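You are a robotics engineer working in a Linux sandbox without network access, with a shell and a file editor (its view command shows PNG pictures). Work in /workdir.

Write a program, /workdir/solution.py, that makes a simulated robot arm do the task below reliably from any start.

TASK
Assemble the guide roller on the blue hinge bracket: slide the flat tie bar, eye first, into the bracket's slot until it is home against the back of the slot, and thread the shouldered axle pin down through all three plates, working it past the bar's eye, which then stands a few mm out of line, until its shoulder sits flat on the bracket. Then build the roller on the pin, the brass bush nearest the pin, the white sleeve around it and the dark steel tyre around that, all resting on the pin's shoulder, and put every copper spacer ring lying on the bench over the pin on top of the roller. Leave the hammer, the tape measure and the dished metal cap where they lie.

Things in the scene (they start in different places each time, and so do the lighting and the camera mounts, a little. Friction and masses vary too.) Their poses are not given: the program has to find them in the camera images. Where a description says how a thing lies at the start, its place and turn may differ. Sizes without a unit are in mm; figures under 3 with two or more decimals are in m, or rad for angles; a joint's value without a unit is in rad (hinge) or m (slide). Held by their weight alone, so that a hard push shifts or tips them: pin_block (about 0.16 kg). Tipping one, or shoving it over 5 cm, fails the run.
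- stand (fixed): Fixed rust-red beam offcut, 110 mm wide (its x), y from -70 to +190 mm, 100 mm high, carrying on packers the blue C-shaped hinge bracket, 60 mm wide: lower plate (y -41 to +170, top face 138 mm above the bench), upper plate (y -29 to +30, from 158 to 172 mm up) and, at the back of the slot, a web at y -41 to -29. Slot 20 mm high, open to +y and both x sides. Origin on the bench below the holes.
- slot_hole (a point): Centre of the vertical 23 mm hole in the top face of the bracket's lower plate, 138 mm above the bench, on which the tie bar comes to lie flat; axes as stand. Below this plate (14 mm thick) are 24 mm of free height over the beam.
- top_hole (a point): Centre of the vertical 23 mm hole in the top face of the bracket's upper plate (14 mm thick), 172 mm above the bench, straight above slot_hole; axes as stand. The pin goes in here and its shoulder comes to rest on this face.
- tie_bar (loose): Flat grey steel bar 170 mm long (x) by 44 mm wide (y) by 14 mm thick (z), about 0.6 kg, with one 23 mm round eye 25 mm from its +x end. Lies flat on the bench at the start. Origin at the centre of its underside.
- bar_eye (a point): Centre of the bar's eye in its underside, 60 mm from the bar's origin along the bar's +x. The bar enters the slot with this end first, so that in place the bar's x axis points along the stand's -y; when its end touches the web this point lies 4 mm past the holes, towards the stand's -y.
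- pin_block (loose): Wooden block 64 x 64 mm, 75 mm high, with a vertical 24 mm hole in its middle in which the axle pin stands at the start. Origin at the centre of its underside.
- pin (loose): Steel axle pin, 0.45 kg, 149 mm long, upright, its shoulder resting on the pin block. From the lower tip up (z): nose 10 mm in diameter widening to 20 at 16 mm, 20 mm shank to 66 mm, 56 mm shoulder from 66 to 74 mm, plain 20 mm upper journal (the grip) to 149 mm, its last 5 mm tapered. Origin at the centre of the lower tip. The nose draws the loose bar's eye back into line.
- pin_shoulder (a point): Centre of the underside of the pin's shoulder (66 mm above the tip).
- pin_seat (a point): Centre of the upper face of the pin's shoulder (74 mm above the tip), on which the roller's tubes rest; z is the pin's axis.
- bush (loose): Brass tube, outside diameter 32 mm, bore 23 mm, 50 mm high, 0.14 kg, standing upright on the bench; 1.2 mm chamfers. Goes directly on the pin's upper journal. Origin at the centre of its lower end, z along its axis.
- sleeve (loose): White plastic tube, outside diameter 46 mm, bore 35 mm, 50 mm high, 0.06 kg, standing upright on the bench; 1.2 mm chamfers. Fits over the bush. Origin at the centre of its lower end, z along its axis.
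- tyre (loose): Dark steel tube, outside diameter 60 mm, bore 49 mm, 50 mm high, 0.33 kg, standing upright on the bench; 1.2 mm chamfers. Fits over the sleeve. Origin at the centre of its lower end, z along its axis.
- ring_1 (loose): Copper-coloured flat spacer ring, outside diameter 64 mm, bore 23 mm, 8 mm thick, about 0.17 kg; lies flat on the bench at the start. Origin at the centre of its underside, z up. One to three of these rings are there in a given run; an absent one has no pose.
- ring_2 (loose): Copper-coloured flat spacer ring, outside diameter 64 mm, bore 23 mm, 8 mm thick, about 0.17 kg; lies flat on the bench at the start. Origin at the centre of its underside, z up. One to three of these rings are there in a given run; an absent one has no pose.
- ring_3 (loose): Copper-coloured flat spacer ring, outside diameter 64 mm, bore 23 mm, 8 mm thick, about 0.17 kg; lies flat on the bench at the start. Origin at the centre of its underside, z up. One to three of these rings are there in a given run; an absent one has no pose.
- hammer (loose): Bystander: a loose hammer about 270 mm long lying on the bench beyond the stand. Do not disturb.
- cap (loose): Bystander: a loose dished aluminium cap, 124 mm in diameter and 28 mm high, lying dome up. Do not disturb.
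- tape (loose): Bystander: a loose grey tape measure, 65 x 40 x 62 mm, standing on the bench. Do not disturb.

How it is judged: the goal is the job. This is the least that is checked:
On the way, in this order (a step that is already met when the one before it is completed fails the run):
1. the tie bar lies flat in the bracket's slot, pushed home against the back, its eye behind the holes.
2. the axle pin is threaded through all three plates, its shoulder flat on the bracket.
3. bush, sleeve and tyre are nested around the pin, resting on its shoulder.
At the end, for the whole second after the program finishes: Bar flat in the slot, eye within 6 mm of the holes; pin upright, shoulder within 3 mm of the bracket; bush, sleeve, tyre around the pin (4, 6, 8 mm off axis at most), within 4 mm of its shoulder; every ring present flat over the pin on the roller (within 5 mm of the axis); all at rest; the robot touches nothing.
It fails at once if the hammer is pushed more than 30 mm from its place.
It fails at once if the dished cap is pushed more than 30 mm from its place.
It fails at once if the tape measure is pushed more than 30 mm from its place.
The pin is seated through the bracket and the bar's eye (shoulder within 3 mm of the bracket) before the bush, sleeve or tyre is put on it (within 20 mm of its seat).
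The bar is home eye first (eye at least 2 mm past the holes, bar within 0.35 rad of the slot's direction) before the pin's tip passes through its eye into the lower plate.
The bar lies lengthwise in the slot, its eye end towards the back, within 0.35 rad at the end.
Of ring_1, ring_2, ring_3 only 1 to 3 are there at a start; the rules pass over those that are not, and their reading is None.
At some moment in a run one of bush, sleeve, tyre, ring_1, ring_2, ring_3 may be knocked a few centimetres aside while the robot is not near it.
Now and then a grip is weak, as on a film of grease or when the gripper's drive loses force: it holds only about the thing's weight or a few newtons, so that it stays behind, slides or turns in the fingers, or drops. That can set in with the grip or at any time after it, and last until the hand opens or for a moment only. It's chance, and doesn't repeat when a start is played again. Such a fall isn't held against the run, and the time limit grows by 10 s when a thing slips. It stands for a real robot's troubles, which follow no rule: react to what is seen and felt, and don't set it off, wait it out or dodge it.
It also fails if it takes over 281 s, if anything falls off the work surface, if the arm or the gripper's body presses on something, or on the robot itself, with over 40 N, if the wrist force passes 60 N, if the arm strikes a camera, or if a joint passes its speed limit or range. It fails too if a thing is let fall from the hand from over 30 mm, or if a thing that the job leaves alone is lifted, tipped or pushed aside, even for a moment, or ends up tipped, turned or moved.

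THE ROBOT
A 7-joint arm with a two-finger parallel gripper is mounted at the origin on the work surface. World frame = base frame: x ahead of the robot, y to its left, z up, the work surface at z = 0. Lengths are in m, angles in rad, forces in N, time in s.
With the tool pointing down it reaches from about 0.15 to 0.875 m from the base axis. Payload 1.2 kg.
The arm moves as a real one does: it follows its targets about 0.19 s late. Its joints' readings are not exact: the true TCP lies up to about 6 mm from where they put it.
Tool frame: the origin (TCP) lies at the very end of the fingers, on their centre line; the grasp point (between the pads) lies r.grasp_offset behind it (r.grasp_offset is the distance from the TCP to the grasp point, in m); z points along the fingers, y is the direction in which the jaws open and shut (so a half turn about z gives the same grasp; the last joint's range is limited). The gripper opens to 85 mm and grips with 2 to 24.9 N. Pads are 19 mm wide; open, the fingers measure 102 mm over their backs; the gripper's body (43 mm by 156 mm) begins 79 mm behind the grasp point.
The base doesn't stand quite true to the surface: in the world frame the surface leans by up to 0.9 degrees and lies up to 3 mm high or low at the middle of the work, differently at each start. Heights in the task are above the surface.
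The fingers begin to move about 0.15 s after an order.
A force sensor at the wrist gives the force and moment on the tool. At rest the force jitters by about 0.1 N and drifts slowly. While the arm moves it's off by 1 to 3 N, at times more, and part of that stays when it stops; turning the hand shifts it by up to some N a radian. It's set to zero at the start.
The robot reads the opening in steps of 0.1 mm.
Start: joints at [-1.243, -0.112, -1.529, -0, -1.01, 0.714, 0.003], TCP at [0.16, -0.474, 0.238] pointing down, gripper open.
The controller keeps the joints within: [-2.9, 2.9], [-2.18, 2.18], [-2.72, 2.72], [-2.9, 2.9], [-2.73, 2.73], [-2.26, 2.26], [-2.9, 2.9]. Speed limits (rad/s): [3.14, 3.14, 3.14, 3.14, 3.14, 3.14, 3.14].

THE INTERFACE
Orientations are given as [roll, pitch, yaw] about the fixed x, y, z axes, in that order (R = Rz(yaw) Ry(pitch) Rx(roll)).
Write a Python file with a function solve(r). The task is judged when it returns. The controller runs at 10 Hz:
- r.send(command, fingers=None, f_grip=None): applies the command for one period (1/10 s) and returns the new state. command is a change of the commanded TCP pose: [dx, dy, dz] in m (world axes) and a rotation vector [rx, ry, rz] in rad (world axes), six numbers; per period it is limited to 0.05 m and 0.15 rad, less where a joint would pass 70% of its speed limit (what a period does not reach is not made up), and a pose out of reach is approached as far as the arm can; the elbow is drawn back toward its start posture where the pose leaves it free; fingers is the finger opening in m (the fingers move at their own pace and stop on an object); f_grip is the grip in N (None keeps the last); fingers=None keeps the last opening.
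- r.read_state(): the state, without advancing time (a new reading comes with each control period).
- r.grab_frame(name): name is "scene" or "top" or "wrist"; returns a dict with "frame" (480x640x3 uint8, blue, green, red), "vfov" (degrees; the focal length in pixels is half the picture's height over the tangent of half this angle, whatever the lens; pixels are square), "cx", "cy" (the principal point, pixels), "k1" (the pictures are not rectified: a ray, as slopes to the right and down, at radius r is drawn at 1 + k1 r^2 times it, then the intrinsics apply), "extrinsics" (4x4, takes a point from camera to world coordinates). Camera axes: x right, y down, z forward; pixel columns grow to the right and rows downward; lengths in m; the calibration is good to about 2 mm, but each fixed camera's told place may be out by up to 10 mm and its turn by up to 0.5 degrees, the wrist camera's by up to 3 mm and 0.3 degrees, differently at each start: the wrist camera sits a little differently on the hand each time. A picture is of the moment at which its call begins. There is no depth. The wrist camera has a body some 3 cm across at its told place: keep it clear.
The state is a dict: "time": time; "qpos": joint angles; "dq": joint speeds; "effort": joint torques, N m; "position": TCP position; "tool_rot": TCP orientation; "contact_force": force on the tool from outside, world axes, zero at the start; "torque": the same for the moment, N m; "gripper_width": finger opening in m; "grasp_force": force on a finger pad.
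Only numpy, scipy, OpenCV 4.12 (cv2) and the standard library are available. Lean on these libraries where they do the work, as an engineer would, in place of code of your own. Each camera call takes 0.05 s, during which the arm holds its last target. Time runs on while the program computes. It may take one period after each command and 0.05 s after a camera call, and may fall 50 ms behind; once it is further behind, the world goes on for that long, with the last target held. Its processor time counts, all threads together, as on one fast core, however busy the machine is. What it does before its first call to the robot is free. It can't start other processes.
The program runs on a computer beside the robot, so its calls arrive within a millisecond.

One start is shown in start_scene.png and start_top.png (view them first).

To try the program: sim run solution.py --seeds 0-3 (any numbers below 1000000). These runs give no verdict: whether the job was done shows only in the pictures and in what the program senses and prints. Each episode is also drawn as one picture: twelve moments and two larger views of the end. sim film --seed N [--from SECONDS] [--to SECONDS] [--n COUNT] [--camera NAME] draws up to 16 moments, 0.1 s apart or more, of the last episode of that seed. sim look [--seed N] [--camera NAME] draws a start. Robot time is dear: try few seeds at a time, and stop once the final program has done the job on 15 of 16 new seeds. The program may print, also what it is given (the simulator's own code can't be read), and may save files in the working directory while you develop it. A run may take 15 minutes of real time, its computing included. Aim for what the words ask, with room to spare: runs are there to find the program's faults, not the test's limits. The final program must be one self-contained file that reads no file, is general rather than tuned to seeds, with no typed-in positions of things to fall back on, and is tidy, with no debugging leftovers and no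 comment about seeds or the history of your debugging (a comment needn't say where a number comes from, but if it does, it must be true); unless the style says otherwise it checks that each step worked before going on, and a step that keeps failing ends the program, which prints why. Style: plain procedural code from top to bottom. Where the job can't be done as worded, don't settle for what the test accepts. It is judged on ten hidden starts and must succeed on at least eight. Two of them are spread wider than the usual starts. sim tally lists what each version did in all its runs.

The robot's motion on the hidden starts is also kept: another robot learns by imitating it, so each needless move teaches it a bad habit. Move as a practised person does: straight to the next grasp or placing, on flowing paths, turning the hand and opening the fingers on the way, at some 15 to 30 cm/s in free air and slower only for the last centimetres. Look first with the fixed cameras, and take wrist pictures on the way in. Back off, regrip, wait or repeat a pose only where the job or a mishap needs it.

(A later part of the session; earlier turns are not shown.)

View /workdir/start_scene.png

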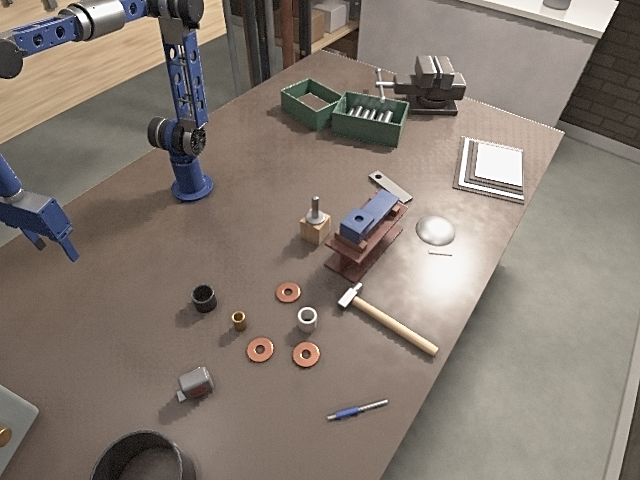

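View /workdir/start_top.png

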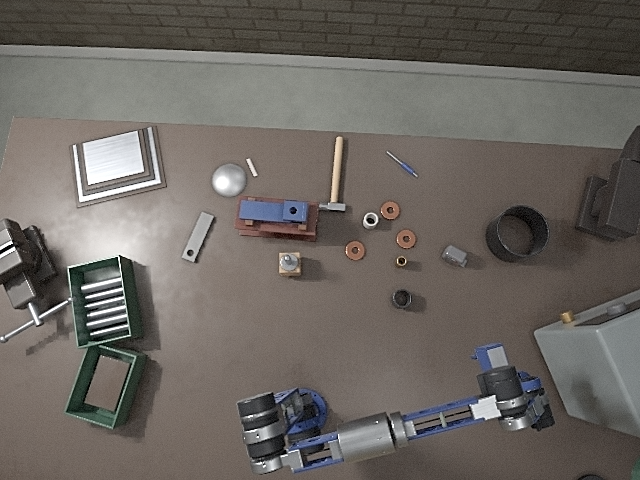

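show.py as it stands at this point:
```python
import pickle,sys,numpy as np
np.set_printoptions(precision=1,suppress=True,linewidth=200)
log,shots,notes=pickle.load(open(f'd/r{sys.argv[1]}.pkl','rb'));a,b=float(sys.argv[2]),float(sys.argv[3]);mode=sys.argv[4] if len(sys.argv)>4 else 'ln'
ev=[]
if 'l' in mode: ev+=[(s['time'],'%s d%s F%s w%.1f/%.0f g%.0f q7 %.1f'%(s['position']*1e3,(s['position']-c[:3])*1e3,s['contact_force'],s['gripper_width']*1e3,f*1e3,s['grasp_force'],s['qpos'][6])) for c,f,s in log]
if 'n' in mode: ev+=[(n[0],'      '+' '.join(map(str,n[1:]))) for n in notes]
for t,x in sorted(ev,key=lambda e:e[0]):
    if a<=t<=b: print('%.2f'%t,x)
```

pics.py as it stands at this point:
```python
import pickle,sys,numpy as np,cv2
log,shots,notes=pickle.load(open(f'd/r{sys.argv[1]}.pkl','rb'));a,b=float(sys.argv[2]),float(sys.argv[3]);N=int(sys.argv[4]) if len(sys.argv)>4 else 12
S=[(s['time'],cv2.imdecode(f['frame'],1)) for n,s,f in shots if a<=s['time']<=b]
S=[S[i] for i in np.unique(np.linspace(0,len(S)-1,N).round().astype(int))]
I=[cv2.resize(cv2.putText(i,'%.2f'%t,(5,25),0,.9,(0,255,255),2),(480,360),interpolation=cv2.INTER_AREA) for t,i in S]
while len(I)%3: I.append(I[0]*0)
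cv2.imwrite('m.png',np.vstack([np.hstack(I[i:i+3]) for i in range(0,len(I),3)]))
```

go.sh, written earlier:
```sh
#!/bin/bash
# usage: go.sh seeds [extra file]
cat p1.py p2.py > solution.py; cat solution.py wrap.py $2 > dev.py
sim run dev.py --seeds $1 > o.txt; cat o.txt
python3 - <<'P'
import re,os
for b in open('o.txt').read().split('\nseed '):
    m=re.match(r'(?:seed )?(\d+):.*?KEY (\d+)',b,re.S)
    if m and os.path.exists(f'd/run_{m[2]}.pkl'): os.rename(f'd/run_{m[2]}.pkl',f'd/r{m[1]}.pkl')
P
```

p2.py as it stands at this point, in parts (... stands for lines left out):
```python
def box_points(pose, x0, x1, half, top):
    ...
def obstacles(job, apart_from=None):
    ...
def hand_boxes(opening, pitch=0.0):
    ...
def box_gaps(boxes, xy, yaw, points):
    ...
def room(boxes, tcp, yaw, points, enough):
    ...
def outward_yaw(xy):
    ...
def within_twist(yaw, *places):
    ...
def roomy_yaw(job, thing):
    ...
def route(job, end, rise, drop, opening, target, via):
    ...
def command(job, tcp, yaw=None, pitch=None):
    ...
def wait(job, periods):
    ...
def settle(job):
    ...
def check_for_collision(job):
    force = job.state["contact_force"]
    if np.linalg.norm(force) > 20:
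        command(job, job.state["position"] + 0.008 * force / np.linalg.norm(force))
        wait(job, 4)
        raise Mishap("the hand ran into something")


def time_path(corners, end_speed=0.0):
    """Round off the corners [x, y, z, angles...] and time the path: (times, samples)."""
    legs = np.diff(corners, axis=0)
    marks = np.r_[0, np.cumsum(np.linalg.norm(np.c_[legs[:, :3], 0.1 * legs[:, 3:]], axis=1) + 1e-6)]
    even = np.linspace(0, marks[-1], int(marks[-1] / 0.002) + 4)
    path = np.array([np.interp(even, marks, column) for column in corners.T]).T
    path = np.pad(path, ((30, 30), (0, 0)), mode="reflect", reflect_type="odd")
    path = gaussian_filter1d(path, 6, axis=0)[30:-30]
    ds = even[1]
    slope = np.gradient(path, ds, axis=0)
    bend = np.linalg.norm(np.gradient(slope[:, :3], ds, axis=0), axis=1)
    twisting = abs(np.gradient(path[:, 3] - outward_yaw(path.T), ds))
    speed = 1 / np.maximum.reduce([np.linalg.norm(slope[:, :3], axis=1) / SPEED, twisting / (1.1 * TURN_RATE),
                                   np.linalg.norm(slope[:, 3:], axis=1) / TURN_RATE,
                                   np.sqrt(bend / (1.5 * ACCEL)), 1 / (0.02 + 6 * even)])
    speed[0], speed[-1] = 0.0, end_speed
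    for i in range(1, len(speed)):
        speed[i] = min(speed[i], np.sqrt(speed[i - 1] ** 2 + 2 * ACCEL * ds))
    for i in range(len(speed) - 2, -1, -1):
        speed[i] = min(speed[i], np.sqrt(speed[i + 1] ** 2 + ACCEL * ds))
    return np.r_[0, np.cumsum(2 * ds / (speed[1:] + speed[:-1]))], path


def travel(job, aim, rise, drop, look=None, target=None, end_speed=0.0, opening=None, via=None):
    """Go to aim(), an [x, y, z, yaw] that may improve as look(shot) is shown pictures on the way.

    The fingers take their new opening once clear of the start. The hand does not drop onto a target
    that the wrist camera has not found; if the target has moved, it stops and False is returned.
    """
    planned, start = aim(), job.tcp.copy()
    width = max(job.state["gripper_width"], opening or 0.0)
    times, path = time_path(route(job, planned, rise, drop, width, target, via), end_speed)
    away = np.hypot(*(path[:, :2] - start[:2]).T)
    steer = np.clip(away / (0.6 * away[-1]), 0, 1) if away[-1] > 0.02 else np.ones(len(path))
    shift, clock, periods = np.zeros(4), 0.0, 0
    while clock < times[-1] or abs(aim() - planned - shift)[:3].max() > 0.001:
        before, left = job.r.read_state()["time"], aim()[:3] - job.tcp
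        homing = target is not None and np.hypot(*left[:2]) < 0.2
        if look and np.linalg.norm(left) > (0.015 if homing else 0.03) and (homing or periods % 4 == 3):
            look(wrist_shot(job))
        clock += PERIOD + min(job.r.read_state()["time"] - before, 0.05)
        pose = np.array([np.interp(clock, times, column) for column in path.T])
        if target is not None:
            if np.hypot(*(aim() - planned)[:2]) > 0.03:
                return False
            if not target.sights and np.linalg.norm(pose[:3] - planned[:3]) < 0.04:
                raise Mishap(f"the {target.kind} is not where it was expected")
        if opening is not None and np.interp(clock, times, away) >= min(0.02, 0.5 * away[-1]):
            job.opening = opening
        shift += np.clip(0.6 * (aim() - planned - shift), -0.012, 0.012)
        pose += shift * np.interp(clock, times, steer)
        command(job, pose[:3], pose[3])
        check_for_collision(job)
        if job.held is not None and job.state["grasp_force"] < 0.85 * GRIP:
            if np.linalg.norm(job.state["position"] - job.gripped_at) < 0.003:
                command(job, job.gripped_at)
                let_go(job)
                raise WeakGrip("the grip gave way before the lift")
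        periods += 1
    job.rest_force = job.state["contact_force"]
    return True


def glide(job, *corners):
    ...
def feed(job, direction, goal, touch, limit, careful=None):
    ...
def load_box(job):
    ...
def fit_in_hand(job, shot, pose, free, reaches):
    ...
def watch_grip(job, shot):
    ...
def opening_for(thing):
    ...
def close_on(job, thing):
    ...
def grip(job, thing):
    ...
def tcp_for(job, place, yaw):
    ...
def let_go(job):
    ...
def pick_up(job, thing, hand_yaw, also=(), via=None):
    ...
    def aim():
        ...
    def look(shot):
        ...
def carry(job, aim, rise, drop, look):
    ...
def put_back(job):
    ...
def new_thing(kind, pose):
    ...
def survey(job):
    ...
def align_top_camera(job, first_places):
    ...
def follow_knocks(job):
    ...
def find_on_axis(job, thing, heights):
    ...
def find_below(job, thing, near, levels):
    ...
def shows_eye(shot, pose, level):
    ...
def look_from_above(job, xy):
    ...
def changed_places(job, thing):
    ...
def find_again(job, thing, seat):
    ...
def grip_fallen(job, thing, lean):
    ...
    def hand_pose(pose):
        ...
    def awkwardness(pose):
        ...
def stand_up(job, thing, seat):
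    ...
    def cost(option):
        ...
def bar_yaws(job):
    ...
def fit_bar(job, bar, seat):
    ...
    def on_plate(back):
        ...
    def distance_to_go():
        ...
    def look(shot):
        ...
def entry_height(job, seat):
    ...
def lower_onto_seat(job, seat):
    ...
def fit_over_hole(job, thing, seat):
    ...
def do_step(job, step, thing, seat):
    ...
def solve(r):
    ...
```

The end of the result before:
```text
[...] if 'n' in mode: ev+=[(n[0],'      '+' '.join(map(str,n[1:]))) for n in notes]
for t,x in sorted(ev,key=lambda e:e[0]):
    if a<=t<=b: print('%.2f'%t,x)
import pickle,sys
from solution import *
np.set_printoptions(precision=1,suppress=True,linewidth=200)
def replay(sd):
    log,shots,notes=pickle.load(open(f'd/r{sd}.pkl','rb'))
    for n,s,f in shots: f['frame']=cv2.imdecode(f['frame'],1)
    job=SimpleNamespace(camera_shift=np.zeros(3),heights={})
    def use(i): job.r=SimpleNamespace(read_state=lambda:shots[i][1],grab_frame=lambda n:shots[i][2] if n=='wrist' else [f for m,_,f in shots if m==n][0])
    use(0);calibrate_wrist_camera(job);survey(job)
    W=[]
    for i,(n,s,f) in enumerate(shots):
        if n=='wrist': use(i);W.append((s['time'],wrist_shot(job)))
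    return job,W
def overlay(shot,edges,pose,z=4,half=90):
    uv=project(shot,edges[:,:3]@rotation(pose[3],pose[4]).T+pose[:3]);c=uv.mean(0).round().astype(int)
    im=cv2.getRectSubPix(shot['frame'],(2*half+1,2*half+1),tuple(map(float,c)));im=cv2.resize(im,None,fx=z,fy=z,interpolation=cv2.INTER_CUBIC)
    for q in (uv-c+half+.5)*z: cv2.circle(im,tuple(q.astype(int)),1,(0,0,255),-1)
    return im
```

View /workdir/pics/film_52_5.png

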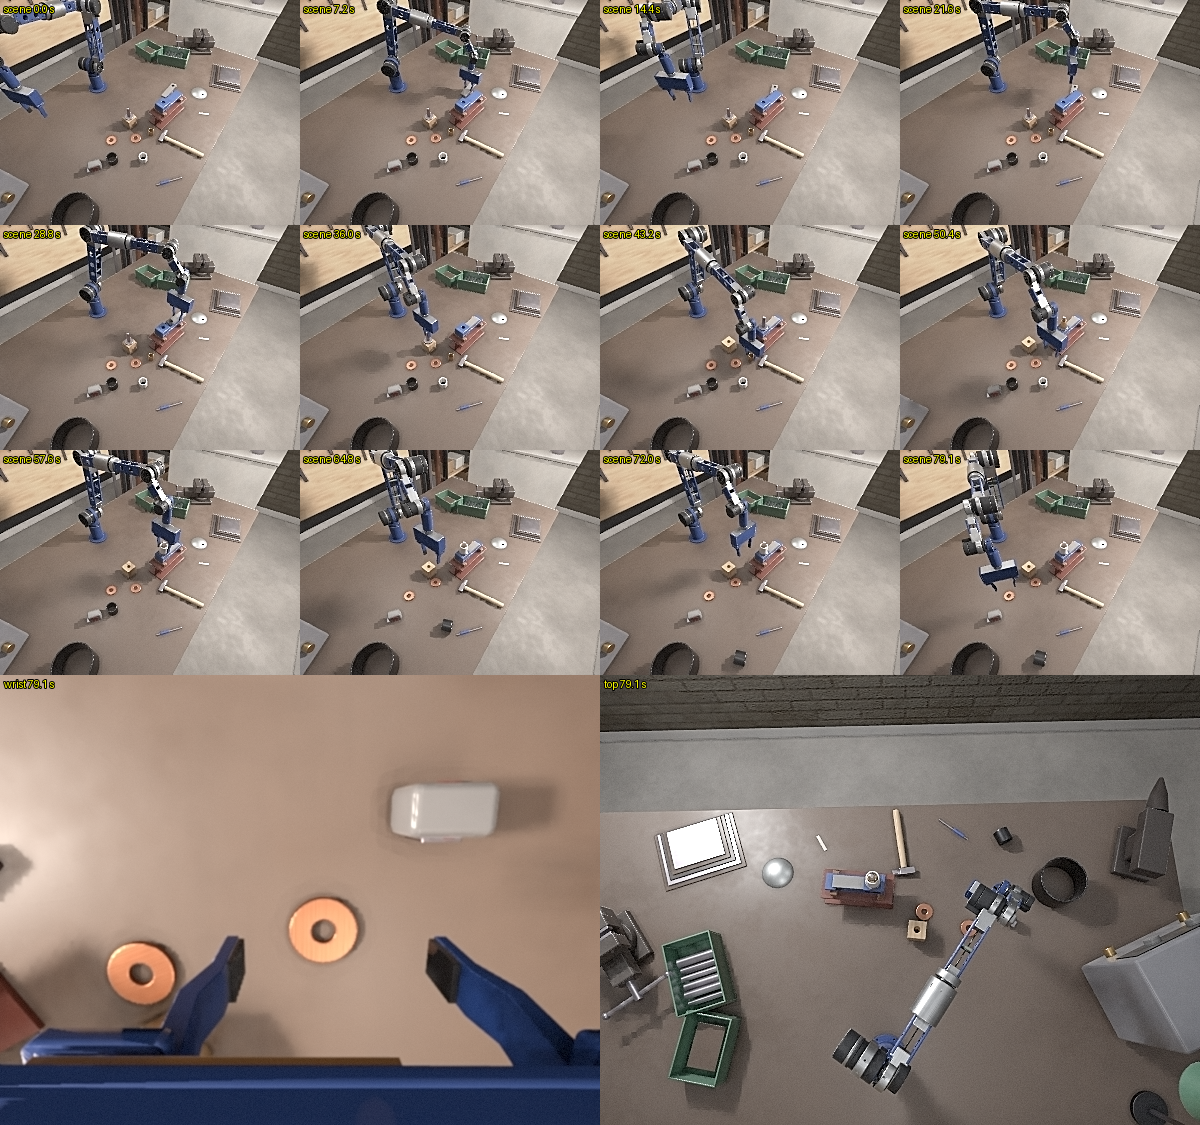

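```bash
cd /workdir && cat o.txt; ls d; cat > t_shift.py <<'E'
import pickle,sys,numpy as np,cv2
rows=[]
for sd in map(int,sys.argv[1:]):
    log,shots,notes=pickle.load(open(f'd/r{sd}.pkl','rb'))
    T=[cv2.imdecode(f['frame'],1) for n,s,f in shots if n=='top']
    a,b=T[0],T[-1]
    d=np.dstack([cv2.cvtColor(a,6),cv2.cvtColor(b,6),cv2.cvtColor(b,6)])
    rows.append(cv2.resize(d[110:330,130:500],None,fx=2,fy=2,interpolation=cv2.INTER_CUBIC))
cv2.imwrite('m.png',np.vstack([np.hstack(rows[i:i+2]) for i in range(0,len(rows),2)]))
E
python3 t_shift.py 7 8 9 10 11 12
```

View /workdir/m.png

```text
seed 5: ran (79.14 s, 2.14 s of it while the program computed)
  peaks (forces smoothed over 0.04 s; joint_speed as a share of its limit): {'wrist_N': 11.49, 'joint_speed': 0.49}
  printed:
    DROP bar 7.5333 [0.4847 0.2895 0.0966]
    8.2 s: the bar slipped out of the fingers
    DROP tyre 62.675 [ 0.5418 -0.2928  0.11  ]
    63.2 s: the tyre slipped out of the fingers
      fallen 63.9 None
      fallen 71.2 None
      fallen 72.9 None
      fallen 74.8 None
      fallen 77.7 None
    Stopped: the tyre got away and is not to be found
    bar 5.4 | bar> -5.3 | pin -0.9 | bush -1.1 | sleeve -2.1
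    KEY 2299921 T 77.6917
    WEAK [(8.0, 0.0, 49.6), (8.1, 0.0, 47.1), (8.2, 0.0, 35.8), (63.0, 0.0, 62.5), (63.1, 0.0, 59.9), (63.2, 0.0, 48.5)] 6
seed 6: ran (98.92 s, 1.82 s of it while the program computed)
  peaks (forces smoothed over 0.04 s; joint_speed as a share of its limit): {'wrist_N': 8.94, 'joint_speed': 0.5}
  printed:
    DROP bar 7.7917 [0.4965 0.4443 0.083 ]
    8.4 s: the bar slipped out of the fingers
    38.9 s: a bush has been knocked aside
    DROP tyre 60.2333 [ 0.4382 -0.1446  0.1095]
    60.9 s: the tyre slipped out of the fingers
    DROP ring 74.2333 [ 0.4894 -0.3532  0.1214]
    74.8 s: the ring slipped out of the fingers
    Assembled, with 3 spacer ring(s).
    bar 1.5 | bar> -2.5 | pin 0.2 | bush -0.0 | sleeve -1.0 | tyre -0.5 | ring -0.0 | ring -0.3 | ring -0.2
    KEY 2355622 T 97.3833
    WEAK [(8.2, 0.0, 49.5), (8.3, 0.0, 46.9), (8.4, 0.0, 35.6), (60.7, 0.0, 65.0), (60.8, 0.0, 62.5), (60.9, 0.0, 51.2), (74.6, 0.0, 65.7), (74.7, 0.0, 63.2), (74.8, 0.0, 45.5)] 9
seed 5 drawn, picture: /workdir/pics/film_52_5.png
seed 6 drawn, picture: /workdir/pics/film_52_6.png
2 run
fly2.pkl
r0.pkl
r1.pkl
r10.pkl
r11.pkl
r12.pkl
r2.pkl
r3.pkl
r4.pkl
r5.pkl
r6.pkl
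r7.pkl
r8.pkl
r9.pkl
s0.pkl
s1.pkl
s10.pkl
s11.pkl
s12.pkl
s13.pkl
s14.pkl
s15.pkl
s16.pkl
s17.pkl
s18.pkl
s19.pkl
s2.pkl
s20.pkl
s21.pkl
s22.pkl
s23.pkl
s3.pkl
s4.pkl
s5.pkl
s6.pkl
s7.pkl
s8.pkl
s9.pkl
```

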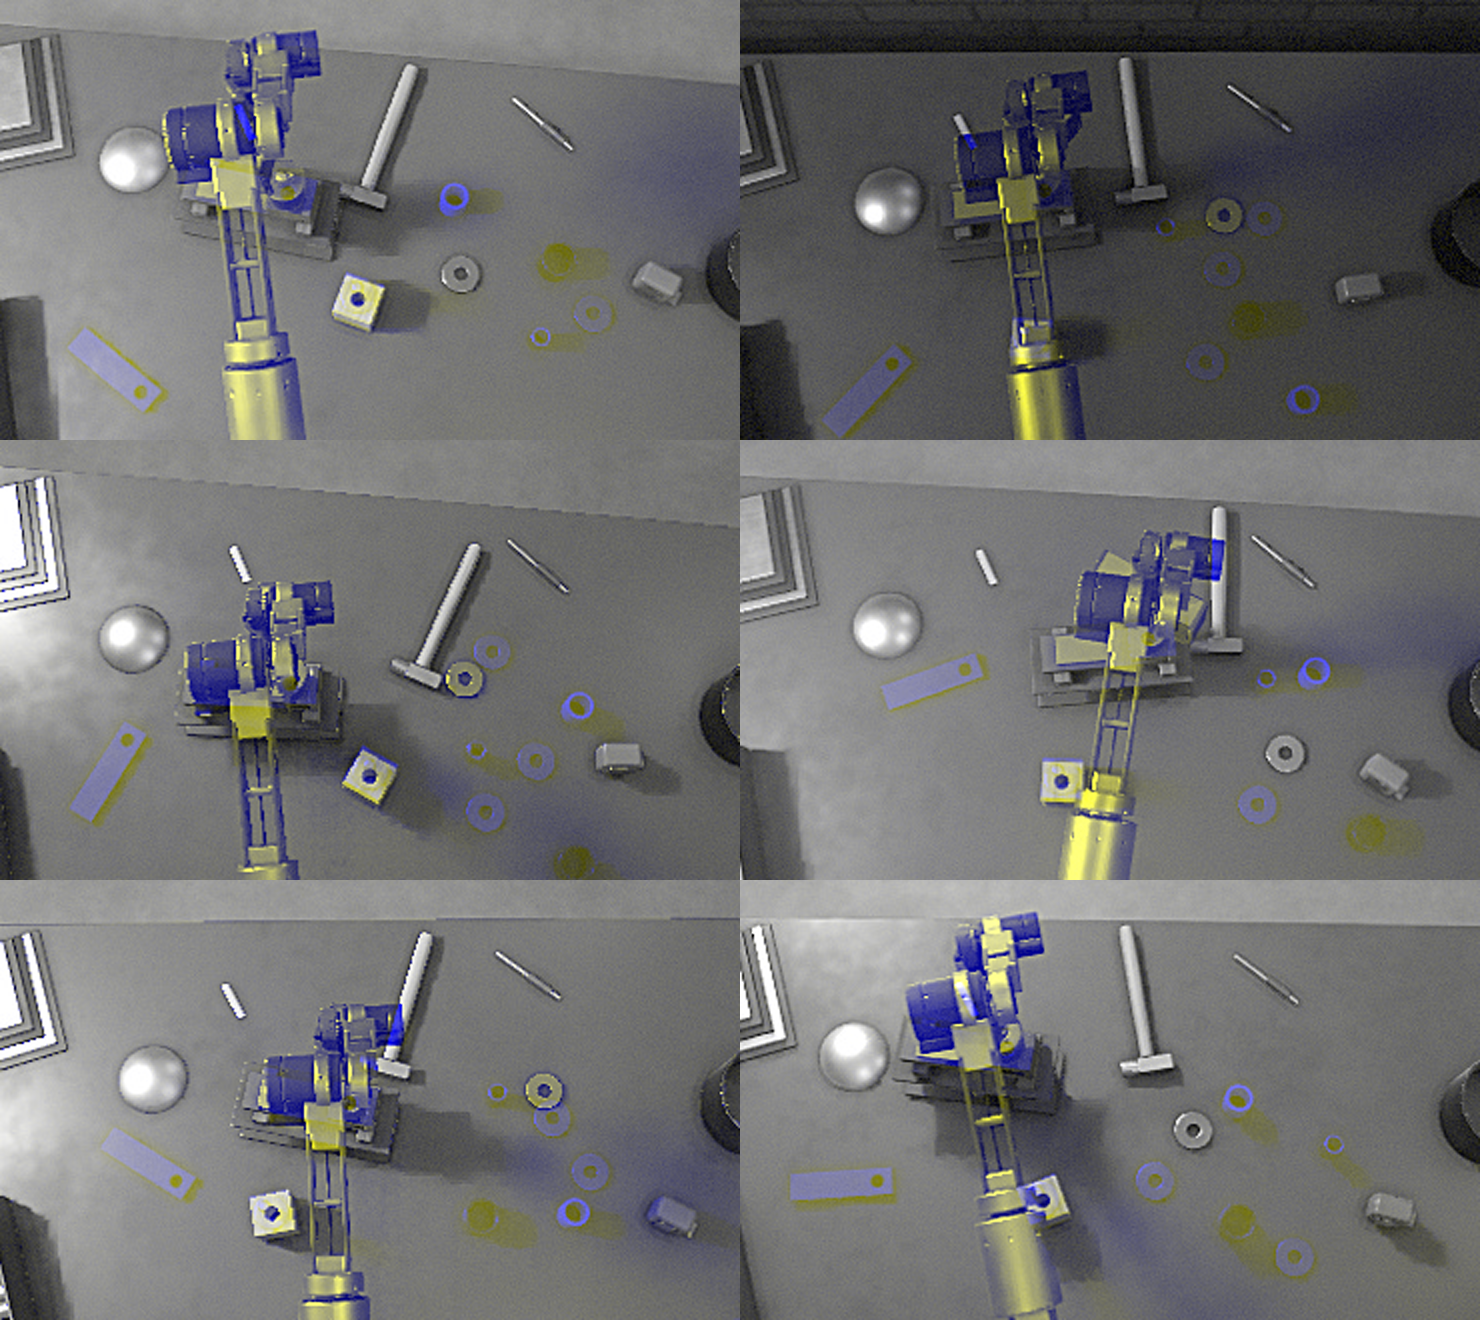

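```bash
cd /workdir && cat > t_pin.py <<'E'
import pickle,sys,numpy as np
np.set_printoptions(precision=1,suppress=True,linewidth=200)
for sd in map(int,sys.argv[1:]):
    log,shots,notes=pickle.load(open(f'd/r{sd}.pkl','rb'))
    i=next(i for i,(c,f,s) in enumerate(log) if s['gripper_width']<.024)
    p0=log[i][2]['position'];c0=log[i][0][:3]
    print(sd,[n[2] for n in notes if n[1]=='pin'][-1], p0*1e3, [n[2:] for n in notes if n[1]=='hand' and n[0]>log[i][2]['time']][0])
    for c,f,s in log[i-6:i+14:1]: print('  %.1f'%s['time'],(s['position']-p0)*1e3,(c[:3]-c0)*1e3,s['contact_force'],round(s['gripper_width']*1e3,1),np.degrees(s['tool_rot']))
E
python3 t_pin.py 7 9 12
```

```text
7 [621.1 129.8 175.8   0.    0. ] [490.3  11.2 121.9] (array([    0.6,    -0.6,   -45.7, -3141.6,     0. ]), 0.7)
  16.1 [ 0.2  2.9 13.3] [0.  0.1 1.6] [-0.5  0.5 -0.3] 42.0 [-179.9    0.1  -95.5]
  16.2 [-0.1  2.2  6.1] [0.  0.  0.1] [-0.6 -0.4 -0.7] 42.0 [-179.9    0.   -95.6]
  16.3 [-0.2  1.5  2.2] [0. 0. 0.] [-0.7 -0.2 -0.4] 42.0 [-180.     0.   -95.7]
  16.4 [-0.1  0.9  0.7] [0. 0. 0.] [-0.5 -0.2 -0.1] 42.0 [-180.     0.   -95.7]
  16.5 [-0.   0.4  0.2] [0. 0. 0.] [-0.5  0.  -0.1] 39.2 [-179.9    0.   -95.8]
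  16.6 [-0.   0.1  0.1] [0. 0. 0.] [-0.6 -0.1 -0.1] 27.9 [-179.9    0.   -95.8]
  16.7 [0. 0. 0.] [0. 0. 0.] [-0.7  0.1  0.1] 19.4 [-179.9    0.   -95.8]
  16.8 [-0.  0. -0.] [0. 0. 0.] [-0.5  0.1 -0.1] 19.4 [-179.9    0.   -95.8]
  17.0 [-0.  0. -0.] [0.  0.  1.7] [-0.7 -0.   0.5] 19.4 [-179.9    0.   -95.8]
  17.1 [-0.  0. -0.] [0.  0.  5.8] [-0.1  0.1 -0.3] 19.4 [-180.     0.   -95.8]
  17.2 [-0.8 -0.1  0. ] [ 0.   0.  14.4] [ 0.8  0.1 -2. ] 19.4 [179.9  -0.  -95.8]
  17.3 [-6.9 -0.3  4.9] [ 0.   0.  36.5] [-1.3 -0.1 -5.6] 19.4 [178.8  -0.2 -95.8]
  17.4 [-4.8 -0.2 18.2] [ 0.   0.  57.5] [-0.9 -0.3 -5.3] 19.4 [179.1  -0.1 -95.8]
  17.5 [-1.9 -0.2 39.3] [ 0.   0.  79.9] [-1.   0.5 -5.2] 19.4 [179.6  -0.1 -95.8]
  17.6 [-1.1 -0.1 61.3] [ 1.1  1.  99.3] [-0.4 -0.4 -4.7] 19.4 [179.7  -0.  -95.9]
  17.8 [ 1.2  0.1 90.3] [ 11.4  10.5 123.8] [-0.3  0.3 -5. ] 19.4 [-180.    -0.   -95.9]
  17.9 [  3.3   1.8 108.4] [ 23.3  21.4 142.4] [-1.9 -0.1 -5. ] 19.4 [179.7  -0.1 -96.3]
  18.0 [ 13.8   7.2 128.4] [ 34.3  31.6 159.8] [-0.  -1.4 -3.6] 19.4 [-179.9   -0.3  -96.6]
  18.1 [ 25.7  19.4 147.2] [ 44.3  40.7 175. ] [ 0.1 -0.3 -4.8] 19.4 [-179.7    0.   -96.6]
  18.2 [ 39.6  35.6 169.8] [ 59.9  55.1 188. ] [ 0.1  0.  -3.7] 19.4 [-179.6    0.1  -96.2]
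9 [552.3 110.1 168.9   0.    0. ] [443.4 -22.5 120.1] (array([    0.1,    -0.8,   -45.8, -3141.6,     0. ]), 0.83)
  15.5 [-1.5 -0.2 13.3] [ 0.  -0.   1.9] [-0.4 -0.1 -0.6] 42.0 [-180.    -0.    94.1]
  15.6 [-1.4 -0.2  6.4] [ 0.  -0.   0.3] [-0.  -0.4  0. ] 42.0 [-180.    -0.    94.1]
  15.7 [-1.3 -0.1  2.5] [0. 0. 0.] [-0.  -0.  -0.2] 42.0 [-180.    -0.    94.1]
  15.8 [-1.2 -0.1  0.8] [0. 0. 0.] [-0.1 -0.2 -0.2] 42.0 [180.   -0.   94.1]
  15.9 [-1.  -0.1  0.2] [0. 0. 0.] [-0.2 -0.1 -0.2] 39.2 [180.   -0.   94.1]
  16.0 [-1.1 -0.1  0. ] [0. 0. 0.] [-0.2 -0.2 -0.2] 27.9 [180.   -0.   94.1]
  16.1 [0. 0. 0.] [0. 0. 0.] [ 0.2 -0.   0.4] 19.3 [179.8   0.   94.1]
  16.2 [-0. -0.  0.] [0. 0. 0.] [0.1 0.1 0.2] 19.3 [179.8   0.   94.1]
  16.4 [-0. -0.  0.] [0.  0.  1.7] [ 0.1 -0.   0.2] 19.3 [179.8   0.   94.1]
  16.5 [-0.1  0.   0. ] [0.  0.  5.8] [ 0.5 -0.2 -0.5] 19.3 [179.8   0.   94.1]
  16.6 [-1.5  0.   0. ] [ 0.   0.  14.4] [ 1.4 -0.3 -3.5] 19.3 [-179.9   -0.    94.1]
  16.7 [-8.   0.3  5.2] [ 0.   0.  36.5] [-1.1 -0.4 -5.7] 19.3 [-178.8   -0.1   94.1]
  16.8 [-5.3  0.2 18.7] [ 0.   0.  57.5] [-0.3 -0.4 -5.4] 19.3 [-179.2   -0.1   94.1]
  16.9 [-3.5  0.1 39.4] [ 0.  0. 80.] [-0.6 -0.3 -5.6] 19.3 [-179.5   -0.1   94.1]
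  17.0 [-2.5  0.1 61. ] [ 0.9  1.1 99.4] [-0.8 -0.8 -5.3] 19.3 [-179.7   -0.    94.1]
  17.2 [-0.4  0.7 90. ] [  9.9  11.9 124.2] [-0.5 -0.3 -4.6] 19.3 [-179.9    0.    94.1]
  17.3 [  1.1   4.6 107.9] [ 19.8  23.9 142.7] [-1.3 -1.7 -5.3] 19.3 [-179.6    0.2   94. ]
  17.4 [ 10.9  14.  128.1] [ 28.9  34.8 159.4] [-0.5 -1.  -4.5] 19.3 [180.    0.1  94. ]
  17.5 [ 20.5  26.  146.4] [ 37.2  44.8 173.6] [-0.4 -0.9 -4.2] 19.3 [179.7   0.1  94.1]
  17.6 [ 31.3  42.6 167.9] [ 51.7  62.3 183.5] [ 0.1 -0.5 -4.2] 19.3 [179.8   0.   94.3]
12 [656.5 147.7 171.    0.    0. ] [437.2  93.6 121.4] (array([ -0.8,  -0.5, -45.8,   0. ,   0. ]), 0.73)
  15.8 [ 1.5  0.3 21.8] [0.1 0.  4.7] [-0.8  0.6 -0.6] 42.0 [179.8  -0.1  83.5]
  15.9 [ 1.   0.1 11.6] [0.  0.  1.5] [-0.9  0.1 -0.2] 42.0 [179.9  -0.   83.5]
  16.0 [0.8 0.  5.3] [0. 0. 0.] [-0.4  0.4  0.3] 42.0 [179.9  -0.   83.5]
  16.1 [ 0.7 -0.   1.9] [0. 0. 0.] [-0.4  0.1  0.1] 42.0 [179.9  -0.   83.5]
  16.2 [ 0.7 -0.   0.5] [0. 0. 0.] [-0.4  0.3  0.4] 39.2 [180.   -0.   83.5]
  16.3 [ 0.8 -0.   0.1] [0. 0. 0.] [-0.3  0.1  0.5] 27.9 [180.   -0.   83.5]
  16.4 [0. 0. 0.] [0. 0. 0.] [-0.6 -0.   0.9] 19.3 [-179.9    0.    83.4]
  16.5 [-0.  -0.1 -0. ] [0. 0. 0.] [-0.9  0.2  1.1] 19.3 [-179.9    0.    83.4]
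  16.6 [-0.  -0.1 -0. ] [0.  0.  1.7] [-1.1  0.3  1.6] 19.3 [-179.9    0.    83.4]
  16.7 [-0. -0. -0.] [0.  0.  5.8] [-1.1  0.4  1.7] 19.3 [-179.9    0.    83.4]
  16.8 [-0. -0.  0.] [ 0.   0.  14.4] [-0.9  0.3 -0.3] 19.3 [-179.9    0.    83.4]
  17.0 [-3.5 -0.9  5.1] [ 0.   0.  36.5] [-1.   0.3 -5. ] 19.3 [-179.3    0.2   83.5]
  17.1 [-2.4 -0.7 18.4] [ 0.   0.  57.2] [-0.7 -0.4 -5. ] 19.3 [-179.4    0.2   83.5]
  17.2 [-0.1 -0.2 39.1] [ 0.   0.  77.2] [-0.2  0.4 -4.8] 19.3 [-179.8    0.1   83.5]
  17.3 [ 0.  -0.2 59.8] [ 0.9  0.2 94.2] [-0.4 -0.1 -4.6] 19.3 [-179.8    0.1   83.5]
  17.4 [ 1.6  0.1 85.6] [ 11.3   2.9 111.3] [-0.9  0.1 -4.3] 19.3 [-180.    -0.    83.5]
  17.5 [ 3.7  0.6 99.9] [ 27.8   7.1 121.3] [-2.3 -0.2 -3.7] 19.3 [-179.7    0.1   83.5]
  17.6 [ 15.4   3.2 113.1] [ 49.3  12.6 133.1] [-0.8  0.1 -4.7] 19.3 [-179.8    0.1   83.4]
  17.7 [ 31.9   7.2 125.1] [ 72.3  18.6 145.8] [-1.3 -0.8 -4.4] 19.3 [-179.7    0.1   83.4]
  17.9 [ 63.5  14.9 141.8] [107.   27.5 164.8] [ 0.2  0.1 -4.2] 19.3 [179.7  -0.1  83.4]
```

```bash
cd /workdir && python3 show.py 5 19 32 | cut -c1-150 | awk 'NR%2==0' | head -120; python3 pics.py 5 19 32 12
```

View /workdir/m.png

```text
Traceback (most recent call last):
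  File "/workdir/show.py", line 5, in <module>
    if 'l' in mode: ev+=[(s['time'],'%s d%s F%s w%.1f/%.0f g%.0f q7 %.1f'%(s['position']*1e3,(s['position']-c[:3])*1e3,s['contact_force'],s['gripper_width']*1e3,f*1e3,s['grasp_force'],s['qpos'][6])) for c,f,s in log]
                                                                                                                                                                 ~^~~~
TypeError: unsupported operand type(s) for *: 'NoneType' and 'float'
```

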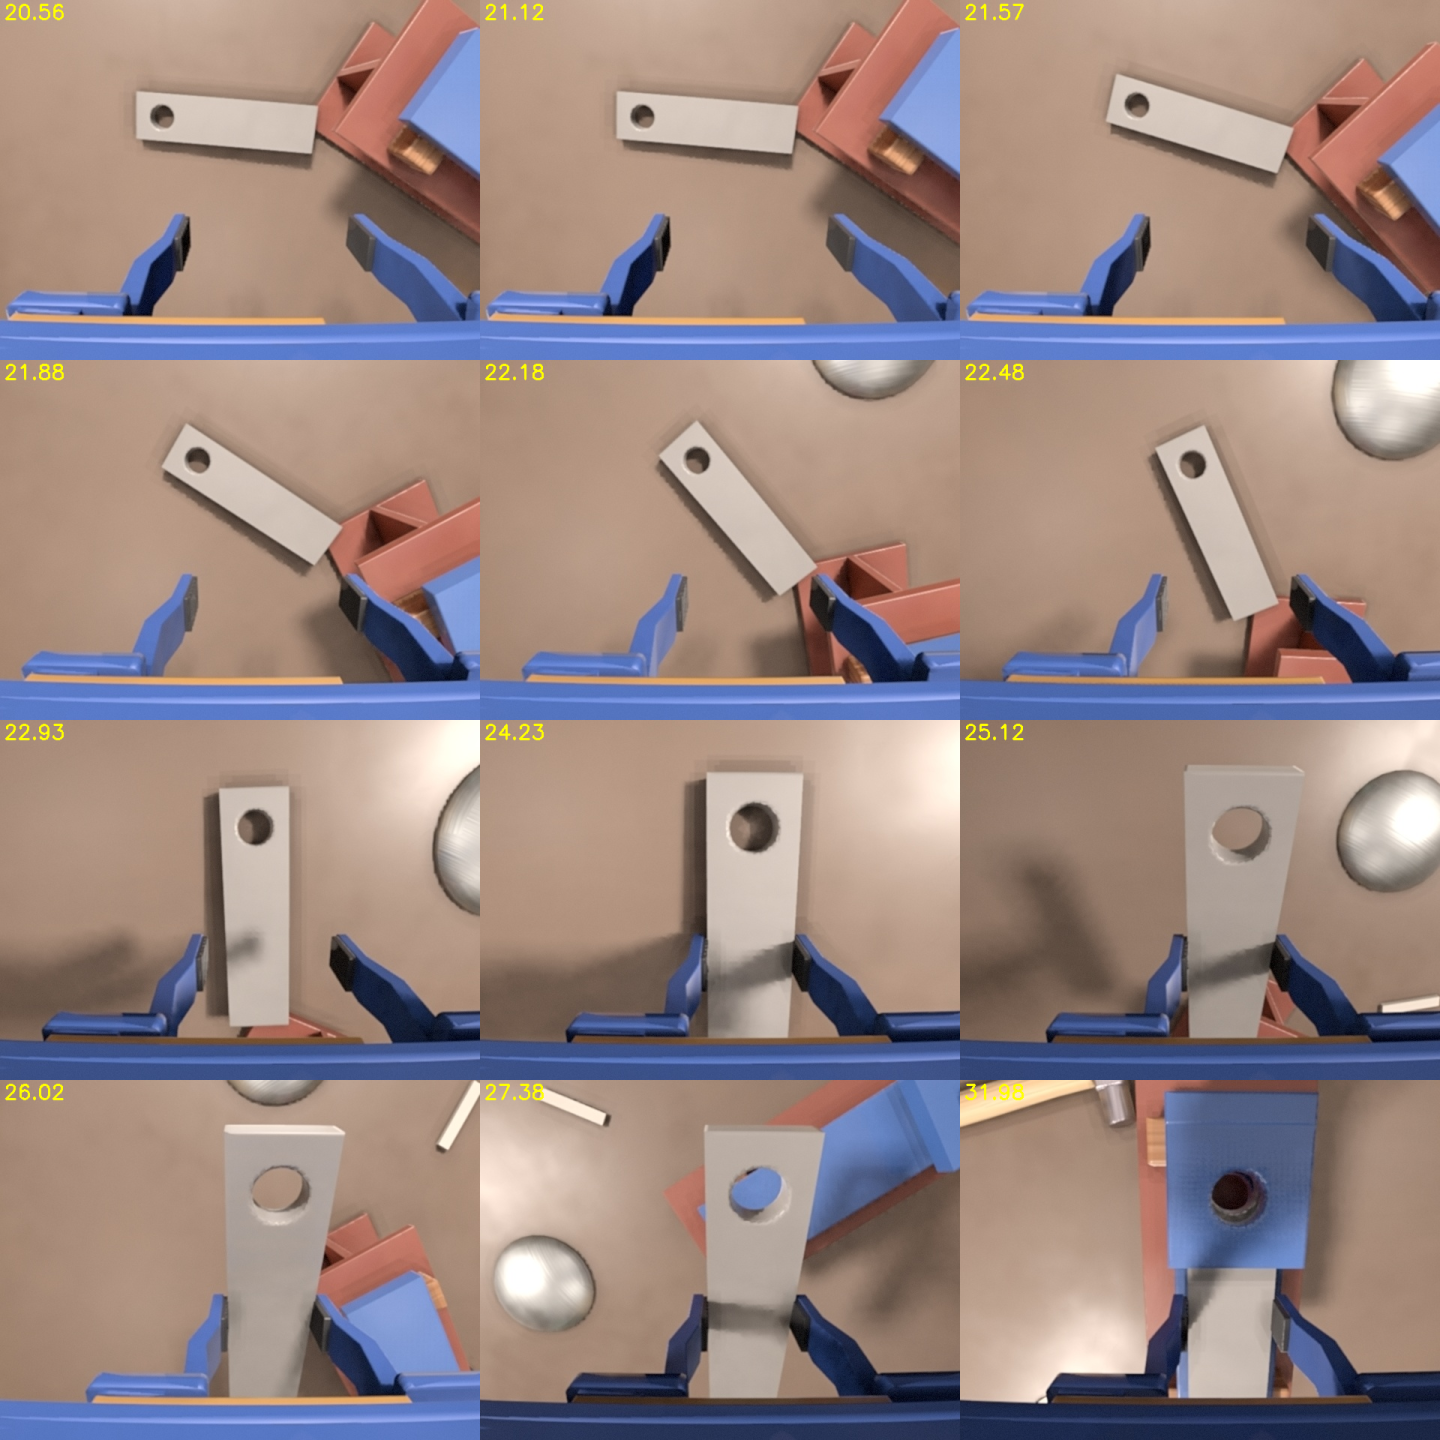

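```bash
cd /workdir && python3 - <<'E'
s=open('p2.py').read()
s=s.replace('''def time_path(corners, end_speed=0.0):
    """Round off the corners [x, y, z, angles...] and time the path: (times, samples)."""''','''def time_path(corners, end_speed=0.0, briskness=6.0):
    """Round off the corners [x, y, z, angles...] and time the path: (times, samples).

    The speed grows with the distance from the start at the rate briskness (1/s).
    """''')
s=s.replace("1 / (0.02 + 6 * even)])","1 / (0.02 + briskness * even)])")
s=s.replace('''    times, path = time_path(route(job, planned, rise, drop, width, target, via), end_speed)
''','''    briskness = 2.5 if job.held is job.pin else 6.0  # a brisk start swings the hand sideways and drags the pin's block
    times, path = time_path(route(job, planned, rise, drop, width, target, via), end_speed, briskness)
''')
open('p2.py','w').write(s)
E
sed -i "s/^DROPS=.*/DROPS={'sleeve':.13}/" x_drop.py; sed -i 's/,f\*1e3,/,(f or 0)*1e3,/' show.py; ./go.sh 9 x_drop.py; python3 t_pin.py 9; sim tally | tail -3
```

```text
seed 9: ran (52.29 s, 1.09 s of it while the program computed)
  peaks (forces smoothed over 0.04 s; joint_speed as a share of its limit): {'wrist_N': 54.19, 'joint_speed': 0.25}
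  printed:
    DROP sleeve 35.625 [ 0.5818 -0.2149  0.1427]
    36.3 s: the sleeve slipped out of the fingers
      fallen 36.9 None
      fallen 48.5 [ 0.5635  0.0189  0.0208  3.2187 -1.5708]
    49.1 s: the hand ran into something
    49.7 s: the hand ran into something
    50.3 s: the hand ran into something
    50.9 s: the hand ran into something
    Stopped: the sleeve could not be fitted in 5 tries
    bar 1.6 | bar> -2.0 | pin 1.1 | bush 0.5
    KEY 2582199 T 50.8917
    WEAK [(36.1, 0.0, 50.7), (36.2, 0.0, 48.1), (36.3, 0.0, 36.8)] 3
seed 9 drawn, picture: /workdir/pics/film_53_9.png
1 run
9 [442.6 -22.5  74.3   0.    0. ] [443.4 -22.4 120.2] (array([   -0.1,    -0.8,   -45.9, -3141.6,     0. ]), 0.82)
  15.4 [-1.9 -0.4 21.7] [ 0.  -0.1  5. ] [-0.4 -0.3 -0.5] 42.0 [-179.9   -0.    94.1]
  15.5 [-1.2 -0.5 12.7] [ 0.  -0.   1.6] [-0.3 -0.8 -1.1] 42.0 [180.   -0.   94.1]
  15.6 [-1.6 -0.3  5.7] [0. 0. 0.] [-0.3  0.1 -0.6] 42.0 [-180.    -0.    94.1]
  15.7 [-1.4 -0.1  2. ] [0. 0. 0.] [-0.1 -0.  -0.2] 42.0 [-180.    -0.    94.1]
  15.8 [-1.3 -0.   0.5] [0. 0. 0.] [-0.2 -0.1 -0.1] 39.2 [-180.    -0.    94.1]
  15.9 [-1.1 -0.   0.1] [0. 0. 0.] [-0.   0.  -0.1] 27.9 [180.   -0.   94.1]
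  16.0 [0. 0. 0.] [0. 0. 0.] [ 0.1 -0.2  0.7] 19.3 [179.8   0.   94.1]
  16.1 [ 0. -0.  0.] [0. 0. 0.] [ 0.1 -0.1  0.4] 19.3 [179.8   0.   94.1]
  16.2 [-0.  0.  0.] [0.  0.  1.2] [-0.  -0.2  0.4] 19.3 [179.8   0.   94.1]
  16.3 [-0.1 -0.   0. ] [0.  0.  3.1] [ 0.4 -0.3  0.1] 19.3 [179.8   0.   94.1]
  16.4 [-0.4  0.   0. ] [0.  0.  6.2] [ 1.  -0.  -0.4] 19.3 [179.9   0.   94.1]
  16.6 [-3.7  0.1  0.1] [ 0.   0.  12.7] [ 1.  -0.8 -4.9] 19.3 [-179.6   -0.1   94. ]
  16.7 [-6.8  0.2  2.9] [ 0.   0.  18.6] [-0.3 -0.3 -5.4] 19.3 [-179.    -0.1   94. ]
  16.8 [-5.5  0.2 10. ] [ 0.   0.  26.2] [-0.7 -0.5 -5.2] 19.3 [-179.2   -0.1   94. ]
  16.9 [-3.   0.1 18.3] [ 0.   0.  35.9] [ 0.2 -0.3 -5.2] 19.3 [-179.7   -0.    94. ]
  17.0 [-2.5  0.  31.2] [ 0.   0.  55.8] [-0.3 -0.2 -5.5] 19.3 [-179.8   -0.    94. ]
  17.1 [-2.5  0.  42.8] [ 0.  0. 74.] [ 0.2  0.3 -5.4] 19.3 [-179.7   -0.    94.1]
  17.2 [-1.5 -0.  59.9] [ 0.4  0.5 94.2] [-0.8 -0.3 -4.9] 19.3 [-179.9   -0.    94.1]
  17.3 [-0.4  0.1 78.9] [  3.8   4.5 110.9] [-0.1 -1.5 -5.3] 19.3 [180.    0.   94.1]
  17.5 [  2.4   3.1 105.1] [ 17.   20.5 137.4] [-0.  -0.4 -4.3] 19.3 [179.7   0.1  94.1]
version 13, dev.py: 2 runs, on seeds 5-6; peak wrist force 12 N, highest fall 126 mm, largest shift of a thing to be left alone 5 mm
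version 14, dev.py: 1 runs, on seeds 9; peak wrist force 54 N, highest fall 115 mm, largest shift of a thing to be left alone 5 mm
The program as it stands hasn't run.
```

```bash
cd /workdir && python3 show.py 9 47.5 51 l | cut -c1-150; sim film --seed 9 --from 35.5 --to 51 --n 12
```

View /workdir/pics/film_53_9.png

```text
47.53 [558.5  21.6 168.4] d[ 1.2 -7.5 25.2] F[-11.8  -5.2  36.7] w84.6/85 g18 q7 -0.0
47.63 [558.5  21.6 168.4] d[ 1.2 -7.8 26.3] F[-12.   -5.2  36.8] w84.6/0 g18 q7 -0.0
47.73 [558.5  21.6 168.4] d[ 1.3 -8.1 27.3] F[-12.3  -5.7  38.1] w84.6/0 g19 q7 -0.0
47.83 [558.5  21.6 168.4] d[ 1.4 -8.4 28.3] F[-12.8  -6.   40. ] w84.6/0 g20 q7 -0.0
47.93 [558.5  21.6 168.3] d[ 1.5 -8.7 29.4] F[-13.2  -6.6  41.7] w84.6/0 g21 q7 -0.0
48.03 [558.5  21.6 168.3] d[ 1.5 -9.  30.4] F[-13.8  -7.2  43.5] w84.6/0 g22 q7 -0.0
48.13 [558.5  21.6 168.3] d[ 1.6 -9.3 31.4] F[-14.2  -7.6  45.3] w84.6/0 g23 q7 -0.0
48.23 [558.6  21.6 168.2] d[ 1.6 -9.6 32.4] F[-14.9  -8.3  47. ] w84.6/0 g23 q7 -0.0
48.33 [558.6  21.7 168.2] d[ 1.7 -9.8 33.5] F[-15.3  -8.8  48.6] w84.5/0 g24 q7 -0.0
48.59 [558.6  21.7 168.2] d[ 1.7 -9.8 31.9] F[-16.2  -9.4  50.7] w84.5/85 g25 q7 -0.0
48.69 [558.6  21.7 168.2] d[ 3.6 -6.1 17.7] F[-16.1  -9.5  50.6] w84.5/85 g25 q7 -0.0
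48.79 [558.4  21.6 168.3] d[ 3.4 -6.2 17.8] F[-12.3  -6.5  35.9] w84.6/85 g18 q7 -0.0
48.89 [558.2  21.6 168.2] d[ 3.2 -6.2 17.7] F[-9.3 -5.5 34. ] w84.6/85 g17 q7 0.0
48.99 [558.2  21.5 168.2] d[ 3.2 -6.2 17.8] F[-8.5 -5.4 31.7] w84.6/85 g16 q7 0.0
49.09 [558.2  21.5 168.3] d[ 3.2 -6.2 17.8] F[-8.1 -5.2 31.7] w84.6/85 g16 q7 0.0
49.19 [558.2  21.6 168.3] d[ 3.2 -6.2 17.8] F[-8.  -5.1 31.5] w84.6/85 g16 q7 0.0
49.29 [558.2  21.5 168.2] d[ 3.1 -6.2 17.6] F[-7.9 -5.2 31.4] w84.6/85 g16 q7 0.0
49.39 [558.2  21.5 168.3] d[ 3.1 -6.3 17.6] F[-7.9 -5.1 30.8] w84.6/85 g16 q7 0.0
49.49 [558.2  21.6 168.3] d[ 3.1 -6.2 17.6] F[-7.7 -5.1 30.6] w84.6/85 g15 q7 0.0
49.59 [558.2  21.5 168.3] d[ 3.1 -6.3 17.6] F[-7.8 -5.1 30.6] w84.6/85 g15 q7 0.0
49.69 [558.2  21.5 168.3] d[ 3.1 -6.2 17.6] F[-7.8 -5.1 30.6] w84.6/85 g15 q7 0.0
49.79 [558.2  21.6 168.3] d[ 3.1 -6.2 17.6] F[-7.7 -5.1 30.6] w84.6/85 g15 q7 0.0
49.89 [558.2  21.5 168.3] d[ 3.1 -6.2 17.6] F[-7.7 -5.  30.6] w84.6/85 g15 q7 0.0
49.99 [558.2  21.5 168.3] d[ 3.1 -6.2 17.6] F[-7.8 -5.2 30.5] w84.6/85 g15 q7 0.0
50.09 [558.2  21.5 168.3] d[ 3.1 -6.2 17.6] F[-7.8 -5.3 30.6] w84.6/85 g15 q7 0.0
50.19 [558.2  21.5 168.3] d[ 3.1 -6.2 17.6] F[-7.9 -5.1 30.5] w84.6/85 g15 q7 0.0
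50.29 [558.2  21.5 168.3] d[ 3.1 -6.2 17.6] F[-7.8 -5.2 30.6] w84.6/85 g15 q7 0.0
50.39 [558.2  21.5 168.3] d[ 3.1 -6.2 17.6] F[-7.7 -5.2 30.6] w84.6/85 g15 q7 0.0
50.49 [558.2  21.5 168.3] d[ 3.1 -6.2 17.6] F[-7.7 -5.2 30.7] w84.6/85 g15 q7 0.0
50.59 [558.2  21.5 168.3] d[ 3.1 -6.2 17.6] F[-7.7 -5.1 30.6] w84.6/85 g15 q7 0.0
50.69 [558.2  21.5 168.3] d[ 3.1 -6.2 17.6] F[-7.8 -5.1 30.5] w84.6/85 g15 q7 0.0
50.79 [558.2  21.5 168.3] d[ 3.1 -6.2 17.6] F[-7.9 -5.  30.7] w84.6/85 g15 q7 0.0
50.89 [558.2  21.5 168.3] d[ 3.1 -6.2 17.6] F[-7.8 -5.1 30.7] w84.6/85 g15 q7 0.0
picture: /workdir/pics/part_1_9.png
```

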